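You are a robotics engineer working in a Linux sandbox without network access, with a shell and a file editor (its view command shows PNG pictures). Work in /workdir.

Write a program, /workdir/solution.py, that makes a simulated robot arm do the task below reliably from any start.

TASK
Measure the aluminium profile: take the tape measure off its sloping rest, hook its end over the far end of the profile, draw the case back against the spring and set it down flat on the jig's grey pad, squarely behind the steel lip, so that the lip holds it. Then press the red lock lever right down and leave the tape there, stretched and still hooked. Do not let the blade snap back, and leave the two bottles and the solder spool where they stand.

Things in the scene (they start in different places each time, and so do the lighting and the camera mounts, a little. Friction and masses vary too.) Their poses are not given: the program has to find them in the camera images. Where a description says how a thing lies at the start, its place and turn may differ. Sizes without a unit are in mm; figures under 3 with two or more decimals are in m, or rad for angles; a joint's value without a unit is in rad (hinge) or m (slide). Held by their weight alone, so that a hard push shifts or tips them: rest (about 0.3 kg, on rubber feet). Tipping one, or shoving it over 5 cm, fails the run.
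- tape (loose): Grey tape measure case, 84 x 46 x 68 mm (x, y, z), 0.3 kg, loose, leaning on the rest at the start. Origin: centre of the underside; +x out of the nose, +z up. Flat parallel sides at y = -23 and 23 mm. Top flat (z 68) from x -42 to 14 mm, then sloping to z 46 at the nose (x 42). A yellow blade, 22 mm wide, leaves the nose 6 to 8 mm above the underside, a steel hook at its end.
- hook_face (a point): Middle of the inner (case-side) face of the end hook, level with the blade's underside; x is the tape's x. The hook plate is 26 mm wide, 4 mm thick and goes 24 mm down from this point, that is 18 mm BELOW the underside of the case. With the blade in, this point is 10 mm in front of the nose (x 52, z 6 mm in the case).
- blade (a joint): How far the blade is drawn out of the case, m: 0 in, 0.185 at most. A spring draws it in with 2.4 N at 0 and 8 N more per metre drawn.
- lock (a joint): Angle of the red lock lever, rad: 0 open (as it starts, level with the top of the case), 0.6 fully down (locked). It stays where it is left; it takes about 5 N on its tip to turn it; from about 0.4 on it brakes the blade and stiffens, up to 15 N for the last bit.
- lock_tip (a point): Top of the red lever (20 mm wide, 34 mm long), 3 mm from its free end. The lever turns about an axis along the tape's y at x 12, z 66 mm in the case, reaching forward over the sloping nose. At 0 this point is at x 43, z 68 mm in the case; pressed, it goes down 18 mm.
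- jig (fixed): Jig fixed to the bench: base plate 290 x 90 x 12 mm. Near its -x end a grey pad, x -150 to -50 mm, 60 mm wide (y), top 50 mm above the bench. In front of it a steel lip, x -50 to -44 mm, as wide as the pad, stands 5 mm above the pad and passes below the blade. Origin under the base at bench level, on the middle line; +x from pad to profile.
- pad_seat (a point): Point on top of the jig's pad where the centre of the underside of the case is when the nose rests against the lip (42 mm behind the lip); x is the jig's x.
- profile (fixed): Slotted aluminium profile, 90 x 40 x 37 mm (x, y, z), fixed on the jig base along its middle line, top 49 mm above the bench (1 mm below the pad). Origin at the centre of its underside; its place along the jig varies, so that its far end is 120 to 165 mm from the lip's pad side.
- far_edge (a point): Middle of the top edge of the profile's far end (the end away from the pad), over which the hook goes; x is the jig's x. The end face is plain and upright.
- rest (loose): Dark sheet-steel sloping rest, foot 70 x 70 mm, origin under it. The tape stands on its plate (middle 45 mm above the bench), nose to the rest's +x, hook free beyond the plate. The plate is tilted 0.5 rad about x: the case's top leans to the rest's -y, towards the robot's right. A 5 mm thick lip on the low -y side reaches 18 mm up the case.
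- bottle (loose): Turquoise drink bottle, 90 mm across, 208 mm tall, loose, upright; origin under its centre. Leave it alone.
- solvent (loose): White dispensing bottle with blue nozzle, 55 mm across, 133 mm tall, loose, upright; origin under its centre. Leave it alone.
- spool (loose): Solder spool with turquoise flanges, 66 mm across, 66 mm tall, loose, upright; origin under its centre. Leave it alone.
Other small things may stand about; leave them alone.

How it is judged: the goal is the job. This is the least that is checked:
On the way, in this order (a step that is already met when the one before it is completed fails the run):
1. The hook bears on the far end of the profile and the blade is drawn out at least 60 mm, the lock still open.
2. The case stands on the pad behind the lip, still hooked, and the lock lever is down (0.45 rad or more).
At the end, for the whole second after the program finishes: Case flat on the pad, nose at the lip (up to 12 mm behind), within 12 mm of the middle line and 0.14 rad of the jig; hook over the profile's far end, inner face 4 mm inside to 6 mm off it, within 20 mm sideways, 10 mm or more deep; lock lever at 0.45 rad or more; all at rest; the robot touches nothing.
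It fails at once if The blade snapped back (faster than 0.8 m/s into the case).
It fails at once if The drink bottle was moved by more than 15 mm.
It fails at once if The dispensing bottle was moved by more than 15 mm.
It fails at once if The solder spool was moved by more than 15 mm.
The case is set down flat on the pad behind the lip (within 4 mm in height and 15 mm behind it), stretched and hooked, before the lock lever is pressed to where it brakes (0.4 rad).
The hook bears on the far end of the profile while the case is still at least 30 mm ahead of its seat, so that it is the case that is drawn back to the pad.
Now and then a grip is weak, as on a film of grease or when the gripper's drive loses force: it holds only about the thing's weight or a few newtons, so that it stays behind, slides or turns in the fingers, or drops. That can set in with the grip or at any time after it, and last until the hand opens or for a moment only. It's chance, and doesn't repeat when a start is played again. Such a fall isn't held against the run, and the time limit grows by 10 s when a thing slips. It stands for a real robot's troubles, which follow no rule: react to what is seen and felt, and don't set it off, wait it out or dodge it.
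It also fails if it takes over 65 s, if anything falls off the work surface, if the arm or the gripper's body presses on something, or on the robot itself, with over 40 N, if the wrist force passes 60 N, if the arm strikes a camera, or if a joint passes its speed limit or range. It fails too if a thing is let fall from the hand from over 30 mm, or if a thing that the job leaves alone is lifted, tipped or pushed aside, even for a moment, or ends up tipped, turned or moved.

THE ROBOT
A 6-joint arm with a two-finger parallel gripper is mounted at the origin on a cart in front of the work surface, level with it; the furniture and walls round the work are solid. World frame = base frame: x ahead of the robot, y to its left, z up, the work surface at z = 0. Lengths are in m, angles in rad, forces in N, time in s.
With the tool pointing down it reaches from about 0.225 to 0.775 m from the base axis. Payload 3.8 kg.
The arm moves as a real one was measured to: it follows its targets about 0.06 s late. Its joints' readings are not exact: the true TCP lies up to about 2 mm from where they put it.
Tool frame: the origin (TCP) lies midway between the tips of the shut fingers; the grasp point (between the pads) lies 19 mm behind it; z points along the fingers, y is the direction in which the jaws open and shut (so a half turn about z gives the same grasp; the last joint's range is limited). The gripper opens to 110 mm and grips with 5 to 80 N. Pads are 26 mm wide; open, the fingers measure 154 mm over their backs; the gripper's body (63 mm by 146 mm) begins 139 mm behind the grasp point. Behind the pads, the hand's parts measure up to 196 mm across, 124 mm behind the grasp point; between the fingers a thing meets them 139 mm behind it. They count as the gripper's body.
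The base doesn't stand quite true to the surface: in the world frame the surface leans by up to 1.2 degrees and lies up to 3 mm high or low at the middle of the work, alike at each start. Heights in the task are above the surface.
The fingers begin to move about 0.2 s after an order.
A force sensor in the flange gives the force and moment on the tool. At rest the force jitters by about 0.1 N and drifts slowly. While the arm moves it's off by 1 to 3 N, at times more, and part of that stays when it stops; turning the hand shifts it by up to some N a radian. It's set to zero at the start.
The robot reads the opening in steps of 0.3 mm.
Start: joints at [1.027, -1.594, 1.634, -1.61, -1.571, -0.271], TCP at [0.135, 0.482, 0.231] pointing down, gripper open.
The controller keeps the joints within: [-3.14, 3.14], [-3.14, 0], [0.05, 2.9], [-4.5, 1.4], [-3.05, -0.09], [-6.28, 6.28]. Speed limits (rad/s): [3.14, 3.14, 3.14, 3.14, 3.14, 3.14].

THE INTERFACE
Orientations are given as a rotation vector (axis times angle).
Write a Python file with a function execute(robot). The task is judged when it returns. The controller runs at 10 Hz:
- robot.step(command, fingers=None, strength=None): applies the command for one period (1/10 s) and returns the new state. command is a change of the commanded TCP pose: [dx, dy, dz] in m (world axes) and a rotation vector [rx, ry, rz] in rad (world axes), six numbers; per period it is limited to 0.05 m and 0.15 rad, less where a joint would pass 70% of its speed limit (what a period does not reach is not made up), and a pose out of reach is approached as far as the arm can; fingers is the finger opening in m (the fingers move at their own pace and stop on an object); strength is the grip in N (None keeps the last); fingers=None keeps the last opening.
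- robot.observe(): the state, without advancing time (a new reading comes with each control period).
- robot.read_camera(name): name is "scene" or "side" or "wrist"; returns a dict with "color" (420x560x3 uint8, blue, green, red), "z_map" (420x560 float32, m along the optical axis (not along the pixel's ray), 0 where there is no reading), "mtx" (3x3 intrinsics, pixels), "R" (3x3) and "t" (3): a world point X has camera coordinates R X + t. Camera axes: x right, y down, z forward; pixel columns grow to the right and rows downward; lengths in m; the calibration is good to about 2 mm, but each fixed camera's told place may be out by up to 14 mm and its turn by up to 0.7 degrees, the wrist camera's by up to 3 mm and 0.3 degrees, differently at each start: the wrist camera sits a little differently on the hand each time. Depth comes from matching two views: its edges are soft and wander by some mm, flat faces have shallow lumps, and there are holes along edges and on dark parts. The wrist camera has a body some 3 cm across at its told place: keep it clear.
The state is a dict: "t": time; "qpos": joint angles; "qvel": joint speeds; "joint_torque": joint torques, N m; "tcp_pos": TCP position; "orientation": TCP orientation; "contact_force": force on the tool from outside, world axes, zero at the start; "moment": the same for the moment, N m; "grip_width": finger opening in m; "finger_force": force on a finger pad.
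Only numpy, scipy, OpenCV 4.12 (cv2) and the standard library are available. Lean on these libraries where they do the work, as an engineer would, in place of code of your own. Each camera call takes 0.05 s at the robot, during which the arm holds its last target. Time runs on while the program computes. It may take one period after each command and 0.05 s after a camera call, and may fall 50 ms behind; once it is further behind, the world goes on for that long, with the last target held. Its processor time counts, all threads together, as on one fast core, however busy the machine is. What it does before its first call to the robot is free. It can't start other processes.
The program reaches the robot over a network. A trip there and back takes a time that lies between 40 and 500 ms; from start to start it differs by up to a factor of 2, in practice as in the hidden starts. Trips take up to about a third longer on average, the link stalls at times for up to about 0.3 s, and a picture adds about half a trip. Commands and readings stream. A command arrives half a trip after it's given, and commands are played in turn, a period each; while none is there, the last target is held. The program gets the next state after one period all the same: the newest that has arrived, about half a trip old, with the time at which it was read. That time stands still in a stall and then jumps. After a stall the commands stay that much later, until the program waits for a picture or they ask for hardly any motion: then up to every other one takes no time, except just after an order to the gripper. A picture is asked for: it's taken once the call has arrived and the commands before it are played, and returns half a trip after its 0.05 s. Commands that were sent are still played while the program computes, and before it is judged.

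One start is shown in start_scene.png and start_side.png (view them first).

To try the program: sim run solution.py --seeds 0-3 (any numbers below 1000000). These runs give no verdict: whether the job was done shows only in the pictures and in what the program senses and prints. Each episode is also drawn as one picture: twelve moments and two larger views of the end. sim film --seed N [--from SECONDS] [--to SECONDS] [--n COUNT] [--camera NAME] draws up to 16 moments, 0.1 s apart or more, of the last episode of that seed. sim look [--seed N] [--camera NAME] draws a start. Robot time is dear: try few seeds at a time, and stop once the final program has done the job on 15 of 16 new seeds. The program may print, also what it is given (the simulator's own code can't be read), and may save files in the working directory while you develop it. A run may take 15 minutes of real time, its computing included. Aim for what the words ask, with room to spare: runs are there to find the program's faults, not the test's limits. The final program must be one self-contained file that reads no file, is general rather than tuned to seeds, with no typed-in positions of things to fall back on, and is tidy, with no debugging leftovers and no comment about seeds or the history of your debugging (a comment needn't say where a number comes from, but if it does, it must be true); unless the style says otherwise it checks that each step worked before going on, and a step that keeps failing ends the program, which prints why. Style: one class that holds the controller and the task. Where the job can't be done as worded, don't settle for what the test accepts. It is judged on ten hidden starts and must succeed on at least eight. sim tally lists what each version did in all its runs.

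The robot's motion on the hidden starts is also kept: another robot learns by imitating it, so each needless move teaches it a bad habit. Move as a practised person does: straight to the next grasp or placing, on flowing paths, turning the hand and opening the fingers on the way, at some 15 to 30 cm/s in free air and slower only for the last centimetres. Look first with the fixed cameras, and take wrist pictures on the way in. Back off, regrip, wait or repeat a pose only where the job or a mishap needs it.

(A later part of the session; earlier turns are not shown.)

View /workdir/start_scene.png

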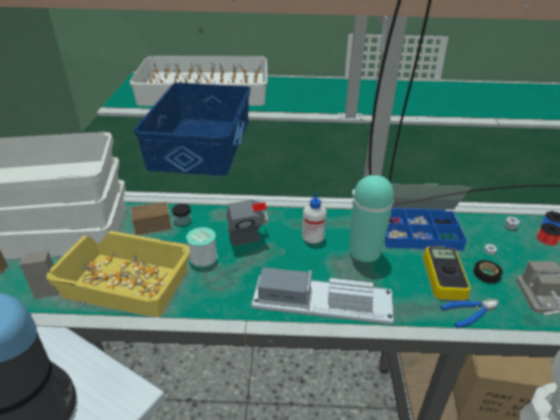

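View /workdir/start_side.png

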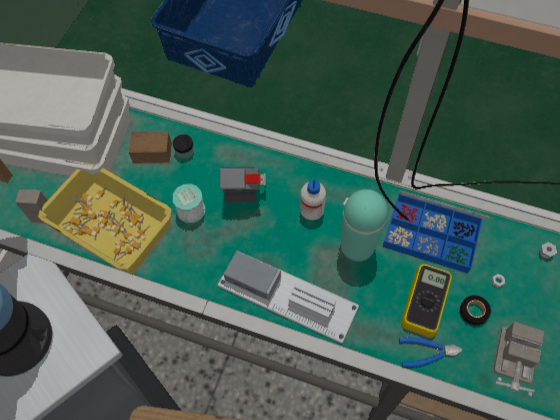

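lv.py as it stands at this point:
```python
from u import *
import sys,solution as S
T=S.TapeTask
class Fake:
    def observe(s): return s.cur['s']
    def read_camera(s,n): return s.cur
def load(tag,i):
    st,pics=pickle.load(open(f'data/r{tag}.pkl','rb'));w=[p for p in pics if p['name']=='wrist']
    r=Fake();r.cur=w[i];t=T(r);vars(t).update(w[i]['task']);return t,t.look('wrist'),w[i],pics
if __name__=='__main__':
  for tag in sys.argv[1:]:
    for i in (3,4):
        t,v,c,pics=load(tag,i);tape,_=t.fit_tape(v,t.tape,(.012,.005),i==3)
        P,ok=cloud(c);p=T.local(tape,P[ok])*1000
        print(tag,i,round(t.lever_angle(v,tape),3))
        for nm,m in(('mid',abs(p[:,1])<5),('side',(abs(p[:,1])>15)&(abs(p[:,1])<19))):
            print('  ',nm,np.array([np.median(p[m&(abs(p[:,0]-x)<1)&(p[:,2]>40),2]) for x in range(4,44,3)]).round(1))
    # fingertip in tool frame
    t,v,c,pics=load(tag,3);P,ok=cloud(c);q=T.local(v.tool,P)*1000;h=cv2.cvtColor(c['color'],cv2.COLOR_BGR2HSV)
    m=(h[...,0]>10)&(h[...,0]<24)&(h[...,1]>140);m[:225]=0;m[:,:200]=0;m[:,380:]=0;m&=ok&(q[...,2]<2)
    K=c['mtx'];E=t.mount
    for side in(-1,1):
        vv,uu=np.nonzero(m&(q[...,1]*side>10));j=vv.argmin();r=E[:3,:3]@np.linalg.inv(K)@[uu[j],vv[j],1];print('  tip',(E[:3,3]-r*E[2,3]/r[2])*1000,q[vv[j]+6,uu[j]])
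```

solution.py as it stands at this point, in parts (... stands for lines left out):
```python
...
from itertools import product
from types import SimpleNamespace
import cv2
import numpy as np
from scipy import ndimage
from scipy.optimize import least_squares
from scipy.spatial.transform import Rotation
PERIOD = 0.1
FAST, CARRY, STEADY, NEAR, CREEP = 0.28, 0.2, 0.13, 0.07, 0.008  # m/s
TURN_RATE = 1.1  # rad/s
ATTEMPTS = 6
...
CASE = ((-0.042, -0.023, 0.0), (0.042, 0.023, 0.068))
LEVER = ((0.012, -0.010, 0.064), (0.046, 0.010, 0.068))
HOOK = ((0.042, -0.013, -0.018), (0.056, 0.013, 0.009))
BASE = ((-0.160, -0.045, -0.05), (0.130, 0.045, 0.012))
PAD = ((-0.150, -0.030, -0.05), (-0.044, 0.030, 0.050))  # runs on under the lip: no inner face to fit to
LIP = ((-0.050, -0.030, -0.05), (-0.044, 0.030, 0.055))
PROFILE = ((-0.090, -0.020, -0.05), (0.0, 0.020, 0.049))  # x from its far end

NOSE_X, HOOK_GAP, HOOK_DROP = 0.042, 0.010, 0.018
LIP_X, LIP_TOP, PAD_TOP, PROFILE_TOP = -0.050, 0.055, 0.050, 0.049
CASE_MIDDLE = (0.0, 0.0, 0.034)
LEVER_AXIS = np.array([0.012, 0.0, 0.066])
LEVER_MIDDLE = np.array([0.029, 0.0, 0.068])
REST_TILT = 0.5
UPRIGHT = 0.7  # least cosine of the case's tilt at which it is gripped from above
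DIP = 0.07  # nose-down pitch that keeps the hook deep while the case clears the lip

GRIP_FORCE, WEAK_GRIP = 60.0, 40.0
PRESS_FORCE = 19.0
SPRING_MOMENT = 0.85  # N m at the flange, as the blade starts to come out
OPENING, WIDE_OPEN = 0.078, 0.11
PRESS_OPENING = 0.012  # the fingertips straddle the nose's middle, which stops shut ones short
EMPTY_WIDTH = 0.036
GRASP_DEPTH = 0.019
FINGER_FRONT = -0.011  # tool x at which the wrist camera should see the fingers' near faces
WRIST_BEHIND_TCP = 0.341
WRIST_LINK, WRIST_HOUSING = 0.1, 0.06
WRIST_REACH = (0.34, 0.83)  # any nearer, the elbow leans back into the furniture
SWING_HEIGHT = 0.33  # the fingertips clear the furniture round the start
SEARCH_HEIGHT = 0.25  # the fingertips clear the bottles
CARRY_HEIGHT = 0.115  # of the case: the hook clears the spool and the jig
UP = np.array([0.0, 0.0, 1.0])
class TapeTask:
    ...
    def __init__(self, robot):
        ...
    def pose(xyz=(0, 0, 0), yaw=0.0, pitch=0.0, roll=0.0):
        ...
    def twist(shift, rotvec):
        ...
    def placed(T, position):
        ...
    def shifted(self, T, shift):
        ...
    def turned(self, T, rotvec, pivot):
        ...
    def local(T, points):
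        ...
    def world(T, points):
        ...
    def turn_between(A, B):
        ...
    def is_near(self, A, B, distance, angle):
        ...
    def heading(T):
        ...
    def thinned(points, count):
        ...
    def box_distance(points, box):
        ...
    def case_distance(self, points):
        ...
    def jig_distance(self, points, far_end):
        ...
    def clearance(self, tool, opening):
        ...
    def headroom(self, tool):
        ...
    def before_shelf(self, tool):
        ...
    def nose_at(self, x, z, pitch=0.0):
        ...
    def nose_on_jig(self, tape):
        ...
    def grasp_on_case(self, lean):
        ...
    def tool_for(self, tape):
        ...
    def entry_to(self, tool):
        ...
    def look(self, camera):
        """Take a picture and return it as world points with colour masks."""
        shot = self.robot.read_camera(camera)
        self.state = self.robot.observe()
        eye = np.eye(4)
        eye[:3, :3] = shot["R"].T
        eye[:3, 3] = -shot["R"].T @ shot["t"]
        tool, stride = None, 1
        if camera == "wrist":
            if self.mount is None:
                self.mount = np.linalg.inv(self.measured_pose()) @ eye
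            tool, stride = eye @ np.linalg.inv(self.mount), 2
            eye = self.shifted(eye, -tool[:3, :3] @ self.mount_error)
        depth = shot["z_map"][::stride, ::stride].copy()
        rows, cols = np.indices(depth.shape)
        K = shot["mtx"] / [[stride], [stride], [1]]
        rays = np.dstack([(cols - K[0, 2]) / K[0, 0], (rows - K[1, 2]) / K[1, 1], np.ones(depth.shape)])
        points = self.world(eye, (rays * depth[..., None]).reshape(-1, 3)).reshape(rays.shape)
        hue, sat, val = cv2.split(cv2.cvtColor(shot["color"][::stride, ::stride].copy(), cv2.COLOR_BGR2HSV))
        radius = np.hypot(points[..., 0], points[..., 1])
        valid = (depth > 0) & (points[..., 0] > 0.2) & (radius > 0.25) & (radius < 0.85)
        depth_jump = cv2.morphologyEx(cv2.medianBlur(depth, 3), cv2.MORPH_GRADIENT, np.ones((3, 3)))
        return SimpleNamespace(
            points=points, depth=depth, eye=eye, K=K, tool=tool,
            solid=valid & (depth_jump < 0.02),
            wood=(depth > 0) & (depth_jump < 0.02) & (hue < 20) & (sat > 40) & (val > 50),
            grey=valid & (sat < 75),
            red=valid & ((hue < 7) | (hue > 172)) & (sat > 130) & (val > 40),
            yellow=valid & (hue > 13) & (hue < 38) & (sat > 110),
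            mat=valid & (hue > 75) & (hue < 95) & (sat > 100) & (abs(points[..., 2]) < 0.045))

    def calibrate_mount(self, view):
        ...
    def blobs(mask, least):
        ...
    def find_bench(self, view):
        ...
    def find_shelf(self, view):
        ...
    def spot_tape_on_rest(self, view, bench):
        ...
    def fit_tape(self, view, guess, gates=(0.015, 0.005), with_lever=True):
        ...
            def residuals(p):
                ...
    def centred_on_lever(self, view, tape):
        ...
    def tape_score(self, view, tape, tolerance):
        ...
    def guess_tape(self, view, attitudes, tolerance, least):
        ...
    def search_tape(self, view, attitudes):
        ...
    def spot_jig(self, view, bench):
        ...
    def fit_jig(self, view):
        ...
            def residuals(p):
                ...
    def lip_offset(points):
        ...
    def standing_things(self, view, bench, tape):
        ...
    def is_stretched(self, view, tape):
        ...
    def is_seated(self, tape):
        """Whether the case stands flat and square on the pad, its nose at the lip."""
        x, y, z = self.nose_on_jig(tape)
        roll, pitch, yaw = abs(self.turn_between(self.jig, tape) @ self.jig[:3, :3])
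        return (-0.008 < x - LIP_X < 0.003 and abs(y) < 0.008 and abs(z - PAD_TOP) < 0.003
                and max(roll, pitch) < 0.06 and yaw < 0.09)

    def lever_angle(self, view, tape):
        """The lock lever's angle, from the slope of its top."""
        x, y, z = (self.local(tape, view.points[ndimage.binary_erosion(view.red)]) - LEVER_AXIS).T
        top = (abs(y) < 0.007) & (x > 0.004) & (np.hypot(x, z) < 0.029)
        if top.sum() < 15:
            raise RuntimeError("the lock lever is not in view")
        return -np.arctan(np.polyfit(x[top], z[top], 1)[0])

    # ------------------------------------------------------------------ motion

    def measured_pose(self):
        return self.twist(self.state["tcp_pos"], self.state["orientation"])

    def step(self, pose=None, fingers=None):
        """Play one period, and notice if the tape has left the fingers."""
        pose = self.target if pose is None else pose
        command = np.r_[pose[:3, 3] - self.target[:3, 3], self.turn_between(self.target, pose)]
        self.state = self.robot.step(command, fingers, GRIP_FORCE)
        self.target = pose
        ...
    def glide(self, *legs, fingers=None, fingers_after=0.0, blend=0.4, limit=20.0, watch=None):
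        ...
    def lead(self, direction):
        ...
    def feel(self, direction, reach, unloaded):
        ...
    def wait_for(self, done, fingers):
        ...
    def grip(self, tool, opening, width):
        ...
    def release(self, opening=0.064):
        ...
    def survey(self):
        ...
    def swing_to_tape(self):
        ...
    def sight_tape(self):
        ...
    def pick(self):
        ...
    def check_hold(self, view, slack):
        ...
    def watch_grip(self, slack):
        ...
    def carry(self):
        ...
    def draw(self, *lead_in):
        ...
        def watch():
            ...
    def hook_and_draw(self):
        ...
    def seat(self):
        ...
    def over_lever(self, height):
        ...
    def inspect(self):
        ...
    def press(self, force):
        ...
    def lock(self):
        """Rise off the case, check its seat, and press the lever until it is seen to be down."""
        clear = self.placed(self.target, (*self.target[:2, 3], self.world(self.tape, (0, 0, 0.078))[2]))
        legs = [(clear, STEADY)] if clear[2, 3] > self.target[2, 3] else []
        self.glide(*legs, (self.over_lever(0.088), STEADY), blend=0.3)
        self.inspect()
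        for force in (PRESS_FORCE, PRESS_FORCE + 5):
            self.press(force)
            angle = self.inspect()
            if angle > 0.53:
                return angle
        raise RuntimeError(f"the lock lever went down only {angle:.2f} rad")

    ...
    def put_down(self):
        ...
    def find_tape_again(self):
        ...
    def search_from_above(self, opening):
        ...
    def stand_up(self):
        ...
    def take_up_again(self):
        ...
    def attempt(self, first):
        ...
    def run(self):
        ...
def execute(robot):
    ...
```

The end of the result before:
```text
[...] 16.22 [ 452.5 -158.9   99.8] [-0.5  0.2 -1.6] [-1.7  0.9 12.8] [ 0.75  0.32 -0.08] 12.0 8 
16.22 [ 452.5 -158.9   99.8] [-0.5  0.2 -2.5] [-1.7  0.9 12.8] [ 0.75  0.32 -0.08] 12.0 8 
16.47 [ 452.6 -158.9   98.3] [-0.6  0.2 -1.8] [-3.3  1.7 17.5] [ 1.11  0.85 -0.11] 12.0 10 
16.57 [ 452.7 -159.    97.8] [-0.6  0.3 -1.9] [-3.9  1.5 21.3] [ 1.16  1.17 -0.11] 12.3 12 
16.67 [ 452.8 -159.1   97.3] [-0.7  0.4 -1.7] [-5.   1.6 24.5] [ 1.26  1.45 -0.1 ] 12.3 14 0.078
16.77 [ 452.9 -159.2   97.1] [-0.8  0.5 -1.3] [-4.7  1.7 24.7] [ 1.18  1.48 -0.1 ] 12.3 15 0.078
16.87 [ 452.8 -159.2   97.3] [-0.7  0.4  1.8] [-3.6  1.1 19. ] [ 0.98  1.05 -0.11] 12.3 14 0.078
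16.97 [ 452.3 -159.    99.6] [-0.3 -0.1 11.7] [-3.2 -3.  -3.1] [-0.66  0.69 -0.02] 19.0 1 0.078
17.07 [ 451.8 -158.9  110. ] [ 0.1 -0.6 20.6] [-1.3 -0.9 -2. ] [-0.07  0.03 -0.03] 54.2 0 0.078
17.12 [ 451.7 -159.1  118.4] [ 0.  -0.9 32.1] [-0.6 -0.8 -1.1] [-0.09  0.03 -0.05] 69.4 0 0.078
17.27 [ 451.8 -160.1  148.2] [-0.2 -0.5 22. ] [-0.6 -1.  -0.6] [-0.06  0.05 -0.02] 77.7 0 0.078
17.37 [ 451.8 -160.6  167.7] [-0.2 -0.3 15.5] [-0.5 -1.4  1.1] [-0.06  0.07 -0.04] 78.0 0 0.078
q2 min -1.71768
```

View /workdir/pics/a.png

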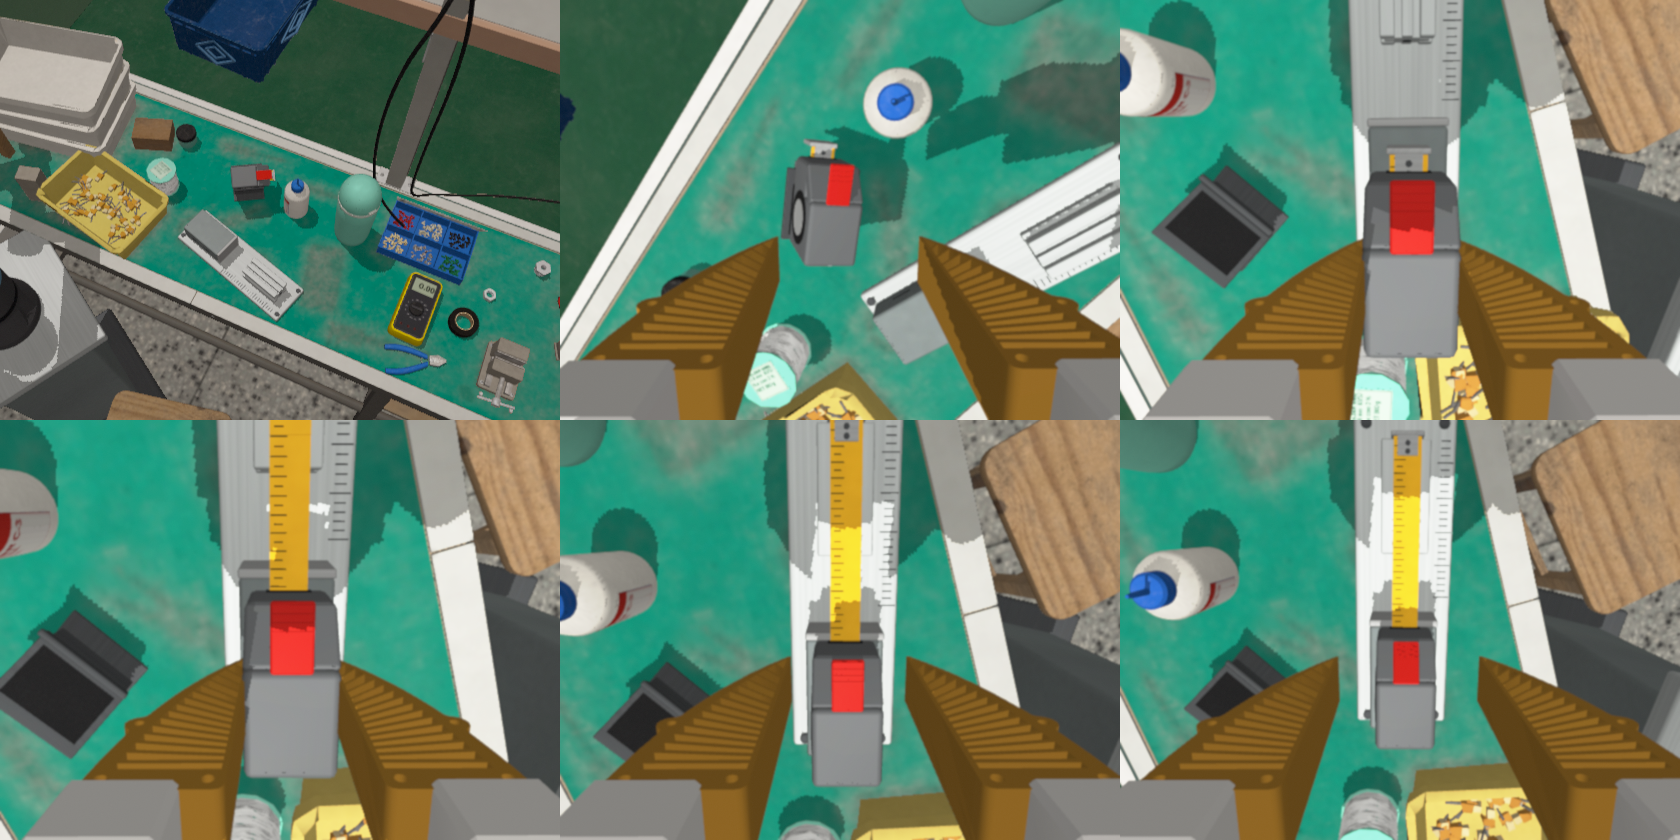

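```bash
cd /workdir && cat > la.py <<'E'
from lv import *
import glob,os
for f in sorted(glob.glob('data/r*.pkl'),key=os.path.getmtime):
    tag=f[6:-4];st,pics=pickle.load(open(f,'rb'));W=[p for p in pics if p['name']=='wrist']
    for i,w in enumerate(W):
        k=w['task']
        if k['held'] is not None or not k.get('jig_measured',1) or i<3: continue
        t,v,c,_=load(tag,i);tape=t.fit_tape(v,t.tape,with_lever=False)
        if tape is None or not t.is_seated(tape): continue
        try:a=t.lever_angle(v,tape)
        except RuntimeError: continue
        if a<.3: continue
        h,s,val=cv2.split(cv2.cvtColor(c['color'],cv2.COLOR_BGR2HSV));m=((h<7)|(h>172))&(s>110)&(val>30)
        E=np.linalg.inv(v.eye)@tape;K=c['mtx']
        def px(p): q=T.world(E,p);return (q@K.T)[:,:2]/q[:,2:]
        def quad(a):
            r=np.array([(0,-.01,.002),(0,.01,.002),(.034,.01,.002),(.034,-.01,.002)]);return px(T.world(T.pose(S.LEVER_AXIS,pitch=a),r))
        q=quad(.6);cen=q.mean(0);yy,xx=np.nonzero(m);ok=(abs(xx-cen[0])<30)&(abs(yy-cen[1])<45);yy,xx=yy[ok],xx[ok]
        mid=abs(xx-xx.mean())<8;L=mid.sum()/len(np.unique(xx[mid]))
        Ls=[np.linalg.norm(quad(b)[:2].mean(0)-quad(b)[2:].mean(0)) for b in (.45,.6)]
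        x,y,z=(T.local(tape,v.points[S.ndimage.binary_erosion(v.red)])-S.LEVER_AXIS).T;top=(abs(y)<.007)&(x>.014)&(np.hypot(x,z)<.029)
        seg=st[W[i-1]['k']:w['k']];zs=[T.local(k['tape'],s['tcp_pos']) for s in seg];j=np.argmin([p[2] for p in zs])
        print(tag,i,'slope %.3f'%a,'polar %.3f'%np.median(np.arcsin(.002/np.hypot(x,z)[top])-np.arctan2(z,x)[top]),'len %.1f (%.1f..%.1f)'%(L,*Ls),'deep',(zs[j]*1e3).round(1),'F %.0f'%(max(s['contact_force'][2] for s in seg)),'ff %.0f'%max(s['finger_force'] for s in seg),'moved',(T.local(k['tape'],T.world(tape,(.035,0,.05)))*1e3-(35,0,50)).round(1))
E
OMP_NUM_THREADS=1 python3 la.py
```

```text
92862 4 slope 0.550 polar 0.529 len 40.0 (41.3..39.6) deep [50.9  0.9 52. ] F 36 ff 17 moved [ 0.4  0.4 -0.6]
75676 4 slope 0.510 polar 0.486 len 39.7 (41.4..39.7) deep [50.7  0.8 52. ] F 30 ff 15 moved [ 0.   1.1 -0.2]
81508 4 slope 0.578 polar 0.537 len 39.8 (41.6..39.8) deep [51.   1.1 48.1] F 37 ff 18 moved [ 0.3  0.6 -1. ]
24016 4 slope 0.542 polar 0.509 len 40.0 (41.1..39.3) deep [50.7  0.8 54.2] F 31 ff 15 moved [ 0.4  0.8 -0.6]
95466 4 slope 0.563 polar 0.527 len 41.0 (41.0..39.3) deep [51.   1.  53.8] F 40 ff 19 moved [-0.1  1.2 -0.5]
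26331 4 slope 0.501 polar 0.480 len 41.0 (41.4..39.6) deep [50.8  1.  51. ] F 33 ff 16 moved [ 0.6  2.1 -0.7]
98626 5 slope 0.301 polar 0.291 len 54.7 (54.3..52.5) deep [44.1  0.2 59.4] F 7 ff 3 moved [ 0.4 -0.1 -0.3]
98626 6 slope 0.419 polar 0.397 len 54.0 (54.2..52.3) deep [44.2  0.3 56.5] F 8 ff 4 moved [ 0.7  0.  -0.7]
98626 7 slope 0.478 polar 0.455 len 53.6 (54.2..52.4) deep [44.5  0.5 55.2] F 19 ff 9 moved [ 0.3 -0.  -0.6]
98626 8 slope 0.520 polar 0.501 len 53.0 (54.1..52.2) deep [45.1  0.7 54. ] F 28 ff 13 moved [ 0.7 -0.1 -0.9]
98626 9 slope 0.581 polar 0.550 len 52.0 (54.2..52.4) deep [45.8  0.9 52.8] F 38 ff 18 moved [ 0.3  0.1 -0.5]
98626 10 slope 0.565 polar 0.549 len 52.0 (54.3..52.4) deep [41.   0.6 54. ] F 32 ff 15 moved [ 0.3  0.2 -0.4]
98626 11 slope 0.571 polar 0.546 len 52.0 (54.3..52.4) deep [37.8  0.8 54.5] F 35 ff 16 moved [-0.2  0.5 -0.5]
94907 4 slope 0.554 polar 0.528 len 51.8 (53.2..51.3) deep [44.4  0.6 52.4] F 29 ff 14 moved [ 0.1  1.2 -0.6]
94907 5 slope 0.555 polar 0.543 len 50.8 (53.1..51.2) deep [45.   0.6 51.6] F 36 ff 17 moved [ 0.2  1.1 -0.7]
94907 6 slope 0.570 polar 0.548 len 50.8 (53.2..51.3) deep [45.1  0.6 51.3] F 39 ff 19 moved [ 0.2  1.2 -0.6]
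94907 7 slope 0.568 polar 0.550 len 50.8 (53.2..51.2) deep [45.1  0.6 51.3] F 39 ff 19 moved [ 0.4  1.3 -0.6]
39103 4 slope 0.561 polar 0.548 len 42.7 (44.5..42.8) deep [43.9  0.2 53.1] F 19 ff 11 moved [ 0.1 -1.3 -0.1]
98654 4 slope 0.576 polar 0.559 len 42.1 (44.6..42.9) deep [43.9  0.4 50.7] F 19 ff 11 moved [-0.4  0.8  0.3]
25645 8 slope 0.531 polar 0.513 len 43.0 (44.5..42.6) deep [43.2  1.1 49. ] F 19 ff 21 moved [ 0.1  1.1 -0.3]
25645 9 slope 0.573 polar 0.557 len 43.0 (44.7..42.8) deep [44.   1.3 46.4] F 25 ff 21 moved [-0.   0.9 -0. ]
68651 4 slope 0.556 polar 0.547 len 45.0 (47.7..45.9) deep [43.9 -0.1 47.3] F 30 ff 14 moved [-0.7  3.1  0.1]
71750 8 slope 0.559 polar 0.548 len 43.0 (44.7..42.9) deep [42.8  0.7 51.7] F 19 ff 13 moved [-0.3  0.2 -0.1]
24319 8 slope 0.578 polar 0.553 len 43.0 (44.8..42.9) deep [43.6  0.8 48.9] F 19 ff 12 moved [ 0.3 -1.8  0. ]
44918 17 slope 0.536 polar 0.534 len 42.6 (44.7..42.8) deep [42.8  0.1 48.8] F 18 ff 14 moved [-0.2 -0.2 -0.2]
61977 6 slope 0.560 polar 0.546 len 43.0 (44.7..42.8) deep [42.7  0.3 48.7] F 20 ff 14 moved [ 0.1 -0.1 -0.4]
39776 6 slope 0.571 polar 0.529 len 42.9 (44.6..42.7) deep [43.8  0.9 53.8] F 22 ff 13 moved [ 0.5 -0.6 -0.1]
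21291 8 slope 0.568 polar 0.544 len 43.0 (44.6..42.8) deep [43.8  0.5 51.3] F 21 ff 14 moved [ 0.2 -1.1 -0.3]
69100 4 slope 0.573 polar 0.554 len 43.7 (44.7..42.9) deep [43.6  0.5 51.3] F 21 ff 13 moved [-0.3  1.8 -0. ]
67253 4 slope 0.591 polar 0.571 len 43.0 (44.7..42.9) deep [43.4  0.7 53.1] F 19 ff 11 moved [ 0.1 -0.5  0.2]
49868 6 slope 0.554 polar 0.544 len 41.6 (44.6..42.8) deep [43.5  0.2 50.7] F 19 ff 14 moved [-0.2  1.8 -0.3]
7745 4 slope 0.508 polar 0.517 len 43.4 (44.6..42.8) deep [43.6  0.7 49.4] F 19 ff 12 moved [ 0.2 -1.7 -0.3]
7745 5 slope 0.560 polar 0.532 len 43.0 (44.6..42.8) deep [44.2  0.5 46.5] F 29 ff 35 moved [-0.2  0.2  0.2]
80270 4 slope 0.567 polar 0.548 len 44.0 (44.7..42.9) deep [43.7  0.7 51.6] F 25 ff 15 moved [ 0.  -0.9  0. ]
```

```bash
cd /workdir && cp solution.py v38.py && python3 - <<'E'
s=open('solution.py').read()
def rep(a,b):
    global s
    assert s.count(a)==1,a
    s=s.replace(a,b)
a=s.index("    def lever_angle(");b=s.index("    # ------------------------------------------------------------------ motion")
s=s[:a]+'''    def lever_angle(self, view, tape):
        """The lock lever's angle: the mean of its top's slope and of its outer part's bearing from the axis."""
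        x, y, z = (self.local(tape, view.points[ndimage.binary_erosion(view.red)]) - LEVER_AXIS).T
        radius = np.hypot(x, z)
        top = (abs(y) < 0.007) & (x > 0.004) & (radius < 0.029)
        outer = top & (x > 0.014)
        if outer.sum() < 8:
            raise RuntimeError("the lock lever is not in view")
        slope = -np.arctan(np.polyfit(x[top], z[top], 1)[0])
        above_axis = LEVER_MIDDLE[2] - LEVER_AXIS[2]
        bearing = np.median(np.arcsin(above_axis / radius[outer]) - np.arctan2(z[outer], x[outer]))
        return (slope + bearing) / 2

'''+s[b:]
rep("if angle > 0.53:","if angle > LEVER_DOWN:")
rep("REST_TILT = 0.5\n","LEVER_DOWN = 0.505  # least reading of a lever pressed right down; depth makes it read low\nREST_TILT = 0.5\n")
open('solution.py','w').write(s)
E
sed -i "s/'slope %.3f'%a,/'est %.3f'%a,top.sum(),/" la.py; OMP_NUM_THREADS=1 python3 la.py | cut -c1-26 | paste - - - -; sim run solution.py --seeds 116-119 | grep -v drawn
```

```text
92862 4 est 0.539 65 polar	75676 4 est 0.498 74 polar	81508 4 est 0.557 72 polar	24016 4 est 0.525 68 polar
95466 4 est 0.545 68 polar	26331 4 est 0.490 71 polar	98626 6 est 0.408 113 pola	98626 7 est 0.467 124 pola
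98626 8 est 0.511 114 pola	98626 9 est 0.566 114 pola	98626 10 est 0.557 114 pol	98626 11 est 0.558 115 pol
94907 4 est 0.541 120 pola	94907 5 est 0.549 118 pola	94907 6 est 0.559 115 pola	94907 7 est 0.559 120 pola
39103 4 est 0.554 77 polar	98654 4 est 0.568 75 polar	25645 8 est 0.522 81 polar	25645 9 est 0.565 78 polar
68651 4 est 0.551 88 polar	71750 8 est 0.554 79 polar	24319 8 est 0.565 82 polar	44918 17 est 0.535 78 pola
61977 6 est 0.553 75 polar	39776 6 est 0.550 77 polar	21291 8 est 0.556 80 polar	69100 4 est 0.563 81 polar
67253 4 est 0.581 74 polar	49868 6 est 0.549 22 polar	7745 4 est 0.512 80 polar 	7745 5 est 0.546 74 polar 
80270 4 est 0.557 79 polar			
seed 116: ran (17.97 s, 0.07 s of it while the program computed)
  peaks (forces smoothed over 0.04 s; joint_speed as a share of its limit): {'wrist_N': 21.38, 'joint_speed': 0.31}
  printed:
    Done: nose 0.4 mm behind the lip and 0.8 mm off the middle line, lever at 0.55 rad, far end 125 mm from the lip.
seed 117: ran (18.13 s, 0.07 s of it while the program computed)
  peaks (forces smoothed over 0.04 s; joint_speed as a share of its limit): {'wrist_N': 24.91, 'joint_speed': 0.34}
  printed:
    Done: nose 0.2 mm behind the lip and 0.2 mm off the middle line, lever at 0.55 rad, far end 132 mm from the lip.
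seed 118: ran (18.86 s, 0.06 s of it while the program computed)
  peaks (forces smoothed over 0.04 s; joint_speed as a share of its limit): {'wrist_N': 23.51, 'joint_speed': 0.36}
  printed:
    Done: nose -0.3 mm behind the lip and 0.4 mm off the middle line, lever at 0.57 rad, far end 146 mm from the lip.
seed 119: ran (18.75 s, 0.07 s of it while the program computed)
  peaks (forces smoothed over 0.04 s; joint_speed as a share of its limit): {'wrist_N': 21.52, 'joint_speed': 0.34}
  printed:
    Done: nose 0.4 mm behind the lip and 1.1 mm off the middle line, lever at 0.57 rad, far end 156 mm from the lip.
4 run
```

```bash
cd /workdir && cat > lb.py <<'E'
from lv import *
out=[]
for tag,i in(('49868',5),('49868',6),('67253',4),('7745',4)):
    t,v,c,_=load(tag,i);h=cv2.cvtColor(c['color'],cv2.COLOR_BGR2HSV)
    yy,xx=np.nonzero(v.red);y,x=int(np.median(yy)*2),int(np.median(xx)*2);sl=np.s_[y-45:y+45,x-40:x+40]
    m=cv2.resize(v.red.astype(np.uint8)*255,(560,420),interpolation=0);d=(c['z_map']>0).astype(np.uint8)*255
    out.append(np.vstack([c['color'][sl],cv2.merge([m[sl]]*3),cv2.merge([d[sl]]*3)]));print(tag,i,h[y-20:y+21:5,x].tolist())
cv2.imwrite('pics/a.png',cv2.resize(np.hstack(out),None,fx=3,fy=3,interpolation=0))
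E
python3 lb.py
```

View /workdir/pics/a.png

```text
49868 5 [[2, 143, 164], [1, 151, 164], [1, 158, 163], [1, 163, 158], [1, 171, 166], [1, 175, 166], [1, 178, 165], [1, 177, 166], [1, 178, 166]]
49868 6 [[2, 138, 159], [1, 131, 158], [1, 127, 157], [1, 132, 160], [1, 140, 162], [1, 148, 162], [1, 157, 164], [1, 146, 155], [90, 5, 109]]
67253 4 [[177, 59, 82], [1, 218, 123], [1, 222, 123], [1, 220, 124], [1, 224, 123], [1, 220, 125], [1, 219, 184], [1, 220, 183], [0, 218, 184]]
7745 4 [[75, 7, 73], [1, 212, 185], [1, 215, 184], [1, 214, 182], [1, 216, 188], [1, 216, 185], [1, 214, 187], [1, 215, 187], [1, 215, 186]]
```

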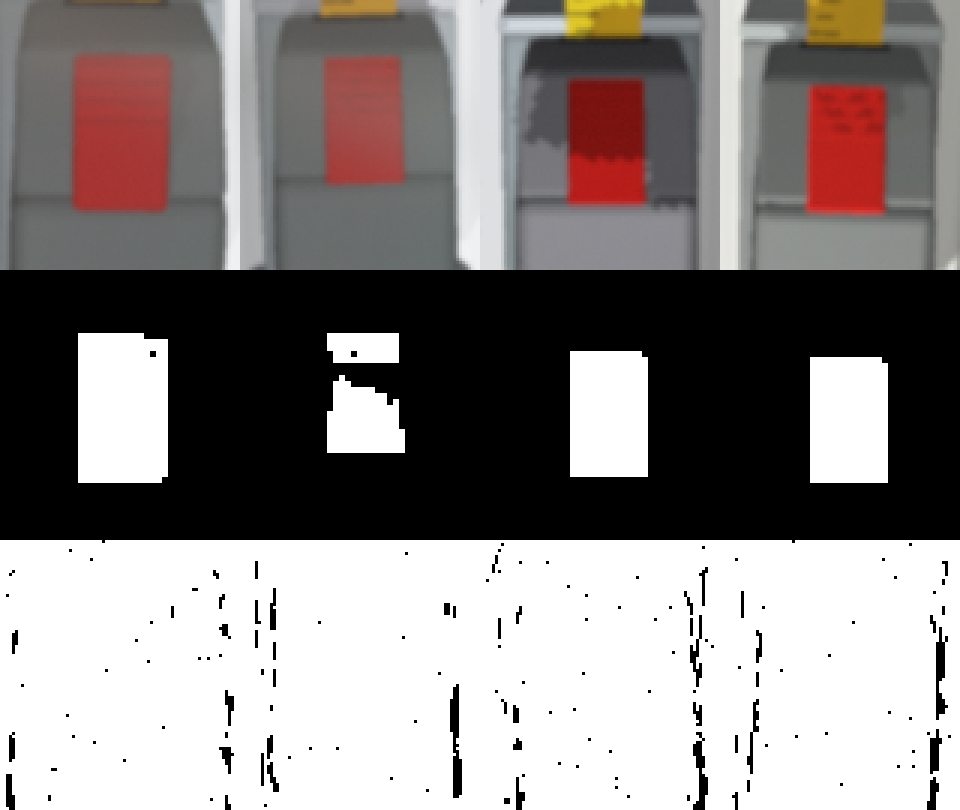

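```bash
cd /workdir && cp solution.py v39.py && sed -i 's/(hue > 172)) \& (sat > 130) \& (val > 40),/(hue > 172)) \& (sat > palest_red) \& (val > 40),/; s/^        tool, stride = None, 1$/        tool, stride, palest_red = None, 1, 130/; s/^            tool, stride = eye @ np.linalg.inv(self.mount), 2$/            tool, stride, palest_red = eye @ np.linalg.inv(self.mount), 2, 85  # close up, glare pales the lever/' solution.py && diff v39.py solution.py; cat > lc.py <<'E'
from lv import *
import glob,v39
worst=[0,0];n=0
for f in sorted(glob.glob('data/r*.pkl')):
    tag=f[6:-4];st,pics=pickle.load(open(f,'rb'));W=[p for p in pics if p['name']=='wrist']
    for i,w in enumerate(W):
        res=[]
        for C in (v39.TapeTask,T):
            r=Fake();r.cur=w;t=C(r);vars(t).update(w['task']);v=t.look('wrist')
            try:
                if i==0: tape=t.fit_tape(v,t.spot_tape_on_rest(v,t.find_bench(v)),gates=(.02,.01,.005))
                elif t.held is not None: tape=t.fit_tape(v,v.tool@t.held)
                else: tape=t.fit_tape(v,t.tape,with_lever=False)
            except RuntimeError: tape=None
            res.append((tape,len(t.blobs(v.red,8))))
        (a,na),(b,nb)=res;n+=1
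        if (a is None)!=(b is None) or nb>na+1: print(tag,i,a is None,b is None,na,nb)
        elif a is not None:
            d=np.linalg.norm(T.world(a,(0,0,.05))-T.world(b,(0,0,.05)))*1e3;g=np.linalg.norm(T.turn_between(a,b))
            if d>.7 or g>.015: print(tag,i,round(d,1),round(g,3))
print(n)
E
OMP_NUM_THREADS=1 python3 lc.py;  OMP_NUM_THREADS=1 python3 la.py | cut -c1-21 | paste - - - - -
```

```text
203c203
<         tool, stride = None, 1
---
>         tool, stride, palest_red = None, 1, 130
207c207
<             tool, stride = eye @ np.linalg.inv(self.mount), 2
---
>             tool, stride, palest_red = eye @ np.linalg.inv(self.mount), 2, 85  # close up, glare pales the lever
223c223
<             red=valid & ((hue < 7) | (hue > 172)) & (sat > 130) & (val > 40),
---
>             red=valid & ((hue < 7) | (hue > 172)) & (sat > palest_red) & (val > 40),
21291 0 False False 1 3
44918 1 0.6 0.015
49868 2 0.2 0.019
61977 1 0.7 0.016
68651 0 0.9 0.01
94907 2 0.4 0.018
193
92862 4 est 0.539 65 	75676 4 est 0.500 68 	81508 4 est 0.558 74 	24016 4 est 0.525 68 	95466 4 est 0.545 68 
26331 4 est 0.490 80 	98626 6 est 0.408 113	98626 7 est 0.467 124	98626 8 est 0.511 114	98626 9 est 0.563 114
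98626 10 est 0.556 11	98626 11 est 0.558 11	94907 4 est 0.541 115	94907 5 est 0.549 118	94907 6 est 0.559 113
94907 7 est 0.559 113	39103 4 est 0.554 77 	98654 4 est 0.567 75 	25645 8 est 0.522 81 	25645 9 est 0.565 78 
68651 4 est 0.551 92 	71750 8 est 0.554 79 	24319 8 est 0.566 82 	44918 17 est 0.535 78	61977 6 est 0.553 75 
39776 6 est 0.550 77 	21291 8 est 0.556 79 	69100 4 est 0.564 81 	67253 4 est 0.581 74 	49868 6 est 0.545 81 
7745 4 est 0.512 80 p	7745 5 est 0.546 74 p	80270 4 est 0.557 79
```

```bash
cd /workdir && sim run solution.py --seeds 120-123 | grep -v drawn
```

```text
seed 120: ran (18.81 s, 0.12 s of it while the program computed)
  peaks (forces smoothed over 0.04 s; joint_speed as a share of its limit): {'wrist_N': 19.14, 'joint_speed': 0.25}
  printed:
    Done: nose 1.8 mm behind the lip and 1.1 mm off the middle line, lever at 0.54 rad, far end 147 mm from the lip.
seed 121: ran (18.65 s, 0.07 s of it while the program computed)
  peaks (forces smoothed over 0.04 s; joint_speed as a share of its limit): {'wrist_N': 23.62, 'joint_speed': 0.36}
  printed:
    Done: nose 0.5 mm behind the lip and 1.4 mm off the middle line, lever at 0.56 rad, far end 149 mm from the lip.
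seed 122: ran (18.8 s, 0.08 s of it while the program computed)
  peaks (forces smoothed over 0.04 s; joint_speed as a share of its limit): {'wrist_N': 19.77, 'joint_speed': 0.26}
  printed:
    Done: nose 0.6 mm behind the lip and 0.3 mm off the middle line, lever at 0.56 rad, far end 158 mm from the lip.
seed 123: ran (19.17 s, 0.09 s of it while the program computed)
  peaks (forces smoothed over 0.04 s; joint_speed as a share of its limit): {'wrist_N': 24.08, 'joint_speed': 0.24}
  printed:
    Done: nose 0.0 mm behind the lip and 2.2 mm off the middle line, lever at 0.56 rad, far end 155 mm from the lip.
4 run
```

```bash
cd /workdir && sim run solution.py --seeds 124-127 | grep -v drawn
```

```text
seed 124: ran (18.15 s, 0.21 s of it while the program computed)
  peaks (forces smoothed over 0.04 s; joint_speed as a share of its limit): {'wrist_N': 19.66, 'joint_speed': 0.23}
  printed:
    Done: nose -0.0 mm behind the lip and 1.5 mm off the middle line, lever at 0.56 rad, far end 152 mm from the lip.
seed 125: ran (18.76 s, 0.17 s of it while the program computed)
  peaks (forces smoothed over 0.04 s; joint_speed as a share of its limit): {'wrist_N': 20.21, 'joint_speed': 0.35}
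  printed:
    Done: nose 0.1 mm behind the lip and 3.3 mm off the middle line, lever at 0.56 rad, far end 128 mm from the lip.
seed 126: ran (18.59 s, 0.08 s of it while the program computed)
  peaks (forces smoothed over 0.04 s; joint_speed as a share of its limit): {'wrist_N': 19.13, 'joint_speed': 0.24}
  printed:
    Done: nose 1.7 mm behind the lip and 1.3 mm off the middle line, lever at 0.53 rad, far end 129 mm from the lip.
seed 127: ran (18.19 s, 0.16 s of it while the program computed)
  peaks (forces smoothed over 0.04 s; joint_speed as a share of its limit): {'wrist_N': 26.39, 'joint_speed': 0.24}
  printed:
    Done: nose 0.3 mm behind the lip and 1.4 mm off the middle line, lever at 0.57 rad, far end 137 mm from the lip.
4 run
```

```bash
cd /workdir && sim run solution.py --seeds 128-131 | grep -v drawn
```

```text
seed 128: ran (23.71 s, 0.07 s of it while the program computed)
  peaks (forces smoothed over 0.04 s; joint_speed as a share of its limit): {'wrist_N': 20.75, 'joint_speed': 0.33}
  printed:
    At 9.7 s: the spring's pull is not felt.
    Done: nose -0.3 mm behind the lip and 0.9 mm off the middle line, lever at 0.56 rad, far end 127 mm from the lip.
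seed 129: ran (18.95 s, 0.06 s of it while the program computed)
  peaks (forces smoothed over 0.04 s; joint_speed as a share of its limit): {'wrist_N': 38.76, 'joint_speed': 0.34}
  printed:
    Done: nose 0.1 mm behind the lip and 2.0 mm off the middle line, lever at 0.55 rad, far end 157 mm from the lip.
seed 130: ran (19.05 s, 0.07 s of it while the program computed)
  peaks (forces smoothed over 0.04 s; joint_speed as a share of its limit): {'wrist_N': 21.85, 'joint_speed': 0.33}
  printed:
    Done: nose 0.7 mm behind the lip and 0.0 mm off the middle line, lever at 0.57 rad, far end 155 mm from the lip.
seed 131: ran (18.34 s, 0.07 s of it while the program computed)
  peaks (forces smoothed over 0.04 s; joint_speed as a share of its limit): {'wrist_N': 20.83, 'joint_speed': 0.35}
  printed:
    Done: nose 0.8 mm behind the lip and 0.1 mm off the middle line, lever at 0.56 rad, far end 127 mm from the lip.
4 run
```

```bash
cd /workdir && sim film --seed 128 --from 9.0 --to 10.5 --n 16 --camera wrist; sim run solution.py --seeds 132-135; sim tally | tail -8
```

```text
picture: /workdir/pics/part_10_128.png
seed 132: ran (18.66 s, 0.09 s of it while the program computed)
  peaks (forces smoothed over 0.04 s; joint_speed as a share of its limit): {'wrist_N': 18.37, 'joint_speed': 0.34}
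  printed:
    Done: nose 0.7 mm behind the lip and 2.0 mm off the middle line, lever at 0.55 rad, far end 159 mm from the lip.
seed 133: ran (19.16 s, 0.14 s of it while the program computed)
  peaks (forces smoothed over 0.04 s; joint_speed as a share of its limit): {'wrist_N': 19.65, 'joint_speed': 0.4}
  printed:
    Done: nose 0.1 mm behind the lip and 1.2 mm off the middle line, lever at 0.55 rad, far end 148 mm from the lip.
seed 134: ran (18.89 s, 0.16 s of it while the program computed)
  peaks (forces smoothed over 0.04 s; joint_speed as a share of its limit): {'wrist_N': 29.29, 'joint_speed': 0.3}
  printed:
    Done: nose 0.3 mm behind the lip and 2.6 mm off the middle line, lever at 0.56 rad, far end 136 mm from the lip.
seed 135: ran (17.71 s, 0.07 s of it while the program computed)
  peaks (forces smoothed over 0.04 s; joint_speed as a share of its limit): {'wrist_N': 18.92, 'joint_speed': 0.27}
  printed:
    Done: nose 0.1 mm behind the lip and 1.2 mm off the middle line, lever at 0.54 rad, far end 133 mm from the lip.
seed 132 drawn, picture: /workdir/pics/film_98_132.png
seed 133 drawn, picture: /workdir/pics/film_98_133.png
seed 134 drawn, picture: /workdir/pics/film_98_134.png
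seed 135 drawn, picture: /workdir/pics/film_98_135.png
4 run
version 36, solution.py: 4 runs, on seeds 104-107; peak wrist force 42 N, highest fall 0 mm, largest shift of a thing to be left alone 0 mm
version 37, dev.py: 2 runs, on seeds 105,107; peak wrist force 42 N, highest fall 0 mm, largest shift of a thing to be left alone 0 mm
version 38, dev.py: 1 runs, on seeds 107; peak wrist force 18 N, highest fall 0 mm, largest shift of a thing to be left alone 0 mm
version 39, dev.py: 1 runs, on seeds 106; peak wrist force 21 N, highest fall 0 mm, largest shift of a thing to be left alone 0 mm
version 40, solution.py: 8 runs, on seeds 108-115; peak wrist force 29 N, highest fall 0 mm, largest shift of a thing to be left alone 1 mm
version 41, dev.py: 2 runs, on seeds 110,112; peak wrist force 32 N, highest fall 0 mm, largest shift of a thing to be left alone 1 mm
version 42, solution.py: 4 runs, on seeds 116-119; peak wrist force 25 N, highest fall 0 mm, largest shift of a thing to be left alone 2 mm
version 43, solution.py as it stands: 16 runs, on seeds 120-135; peak wrist force 39 N, highest fall 0 mm, largest shift of a thing to be left alone 1 mm
```

View /workdir/pics/part_10_128.png

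```bash
cd /workdir && python3 - <<'E'
import cv2,glob,numpy as np
I=[]
for s in range(120,136):
    f=sorted(glob.glob(f'pics/film_*_{s}.png'))[-1];im=cv2.imread(f)[675:,130:490].copy();cv2.putText(im,str(s),(5,440),0,1,(255,255,255),2);I.append(cv2.resize(im,None,fx=.75,fy=.75))
cv2.imwrite('pics/ends.png',np.vstack([np.hstack(I[k:k+4]) for k in range(0,16,4)]))
E
```

View /workdir/pics/ends.png

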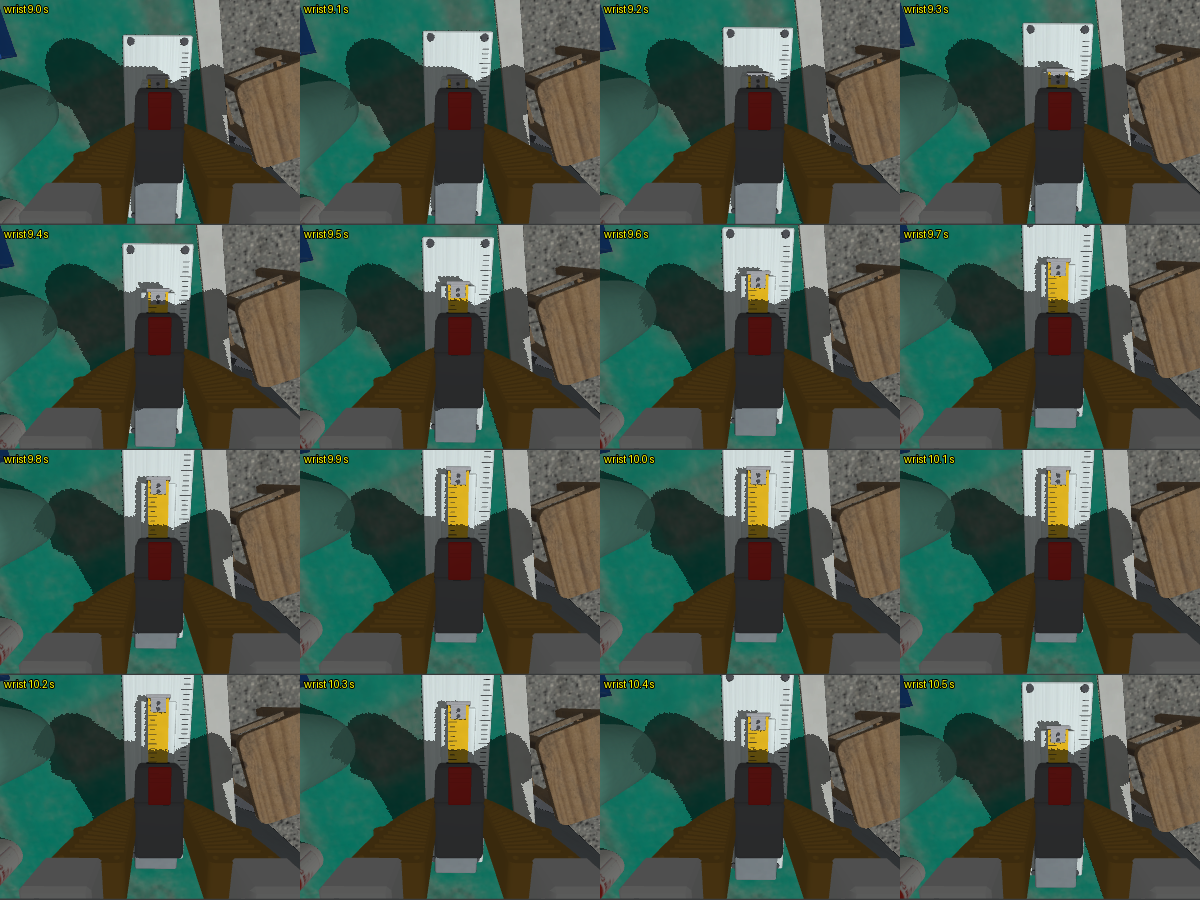

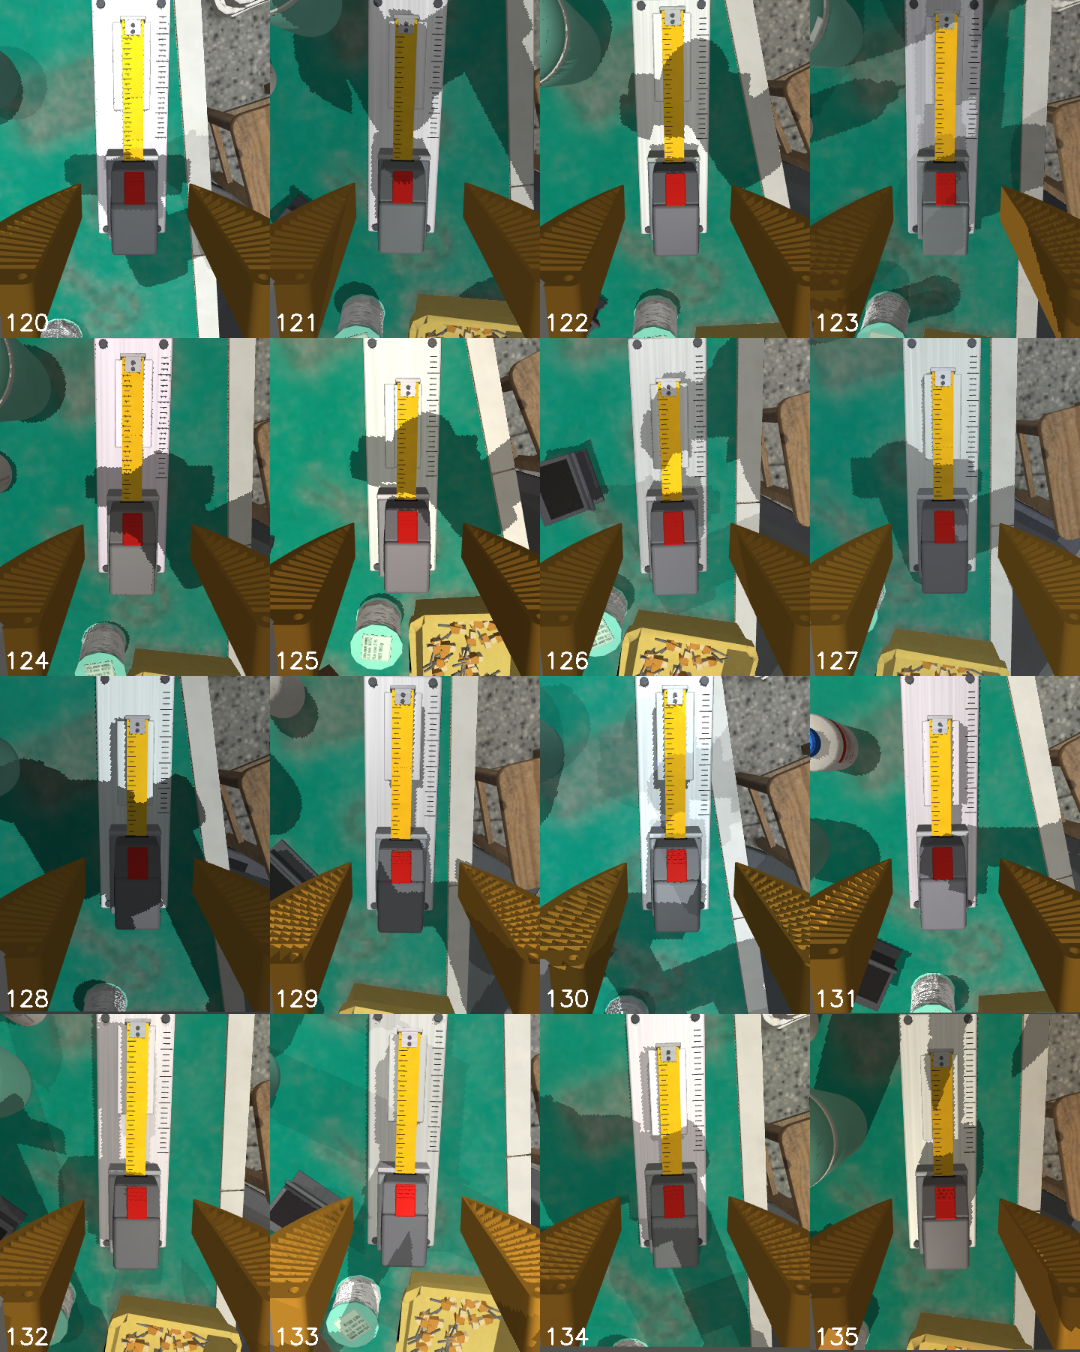

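```bash
cd /workdir && python3 - <<'E'
import re,ast
s=open('solution.py').read();t=ast.parse(s)
names=[n.id for x in t.body if isinstance(x,ast.Assign) for n in ast.walk(x.targets[0]) if isinstance(n,ast.Name)]+[n.name for n in ast.walk(t) if isinstance(n,ast.FunctionDef)]
print('unused:',[n for n in names if len(re.findall(r'\b'+n+r'\b',s))<2], 'lines',s.count('\n'),'longest',max(map(len,s.splitlines())))
E
grep -n -i "seed\|debug\|open(\|pickle" solution.py; sim tally | tail -1
```

```text
unused: ['execute', '__init__'] lines 890 longest 119
version 43, solution.py as it stands: 16 runs, on seeds 120-135; peak wrist force 39 N, highest fall 0 mm, largest shift of a thing to be left alone 1 mm
```

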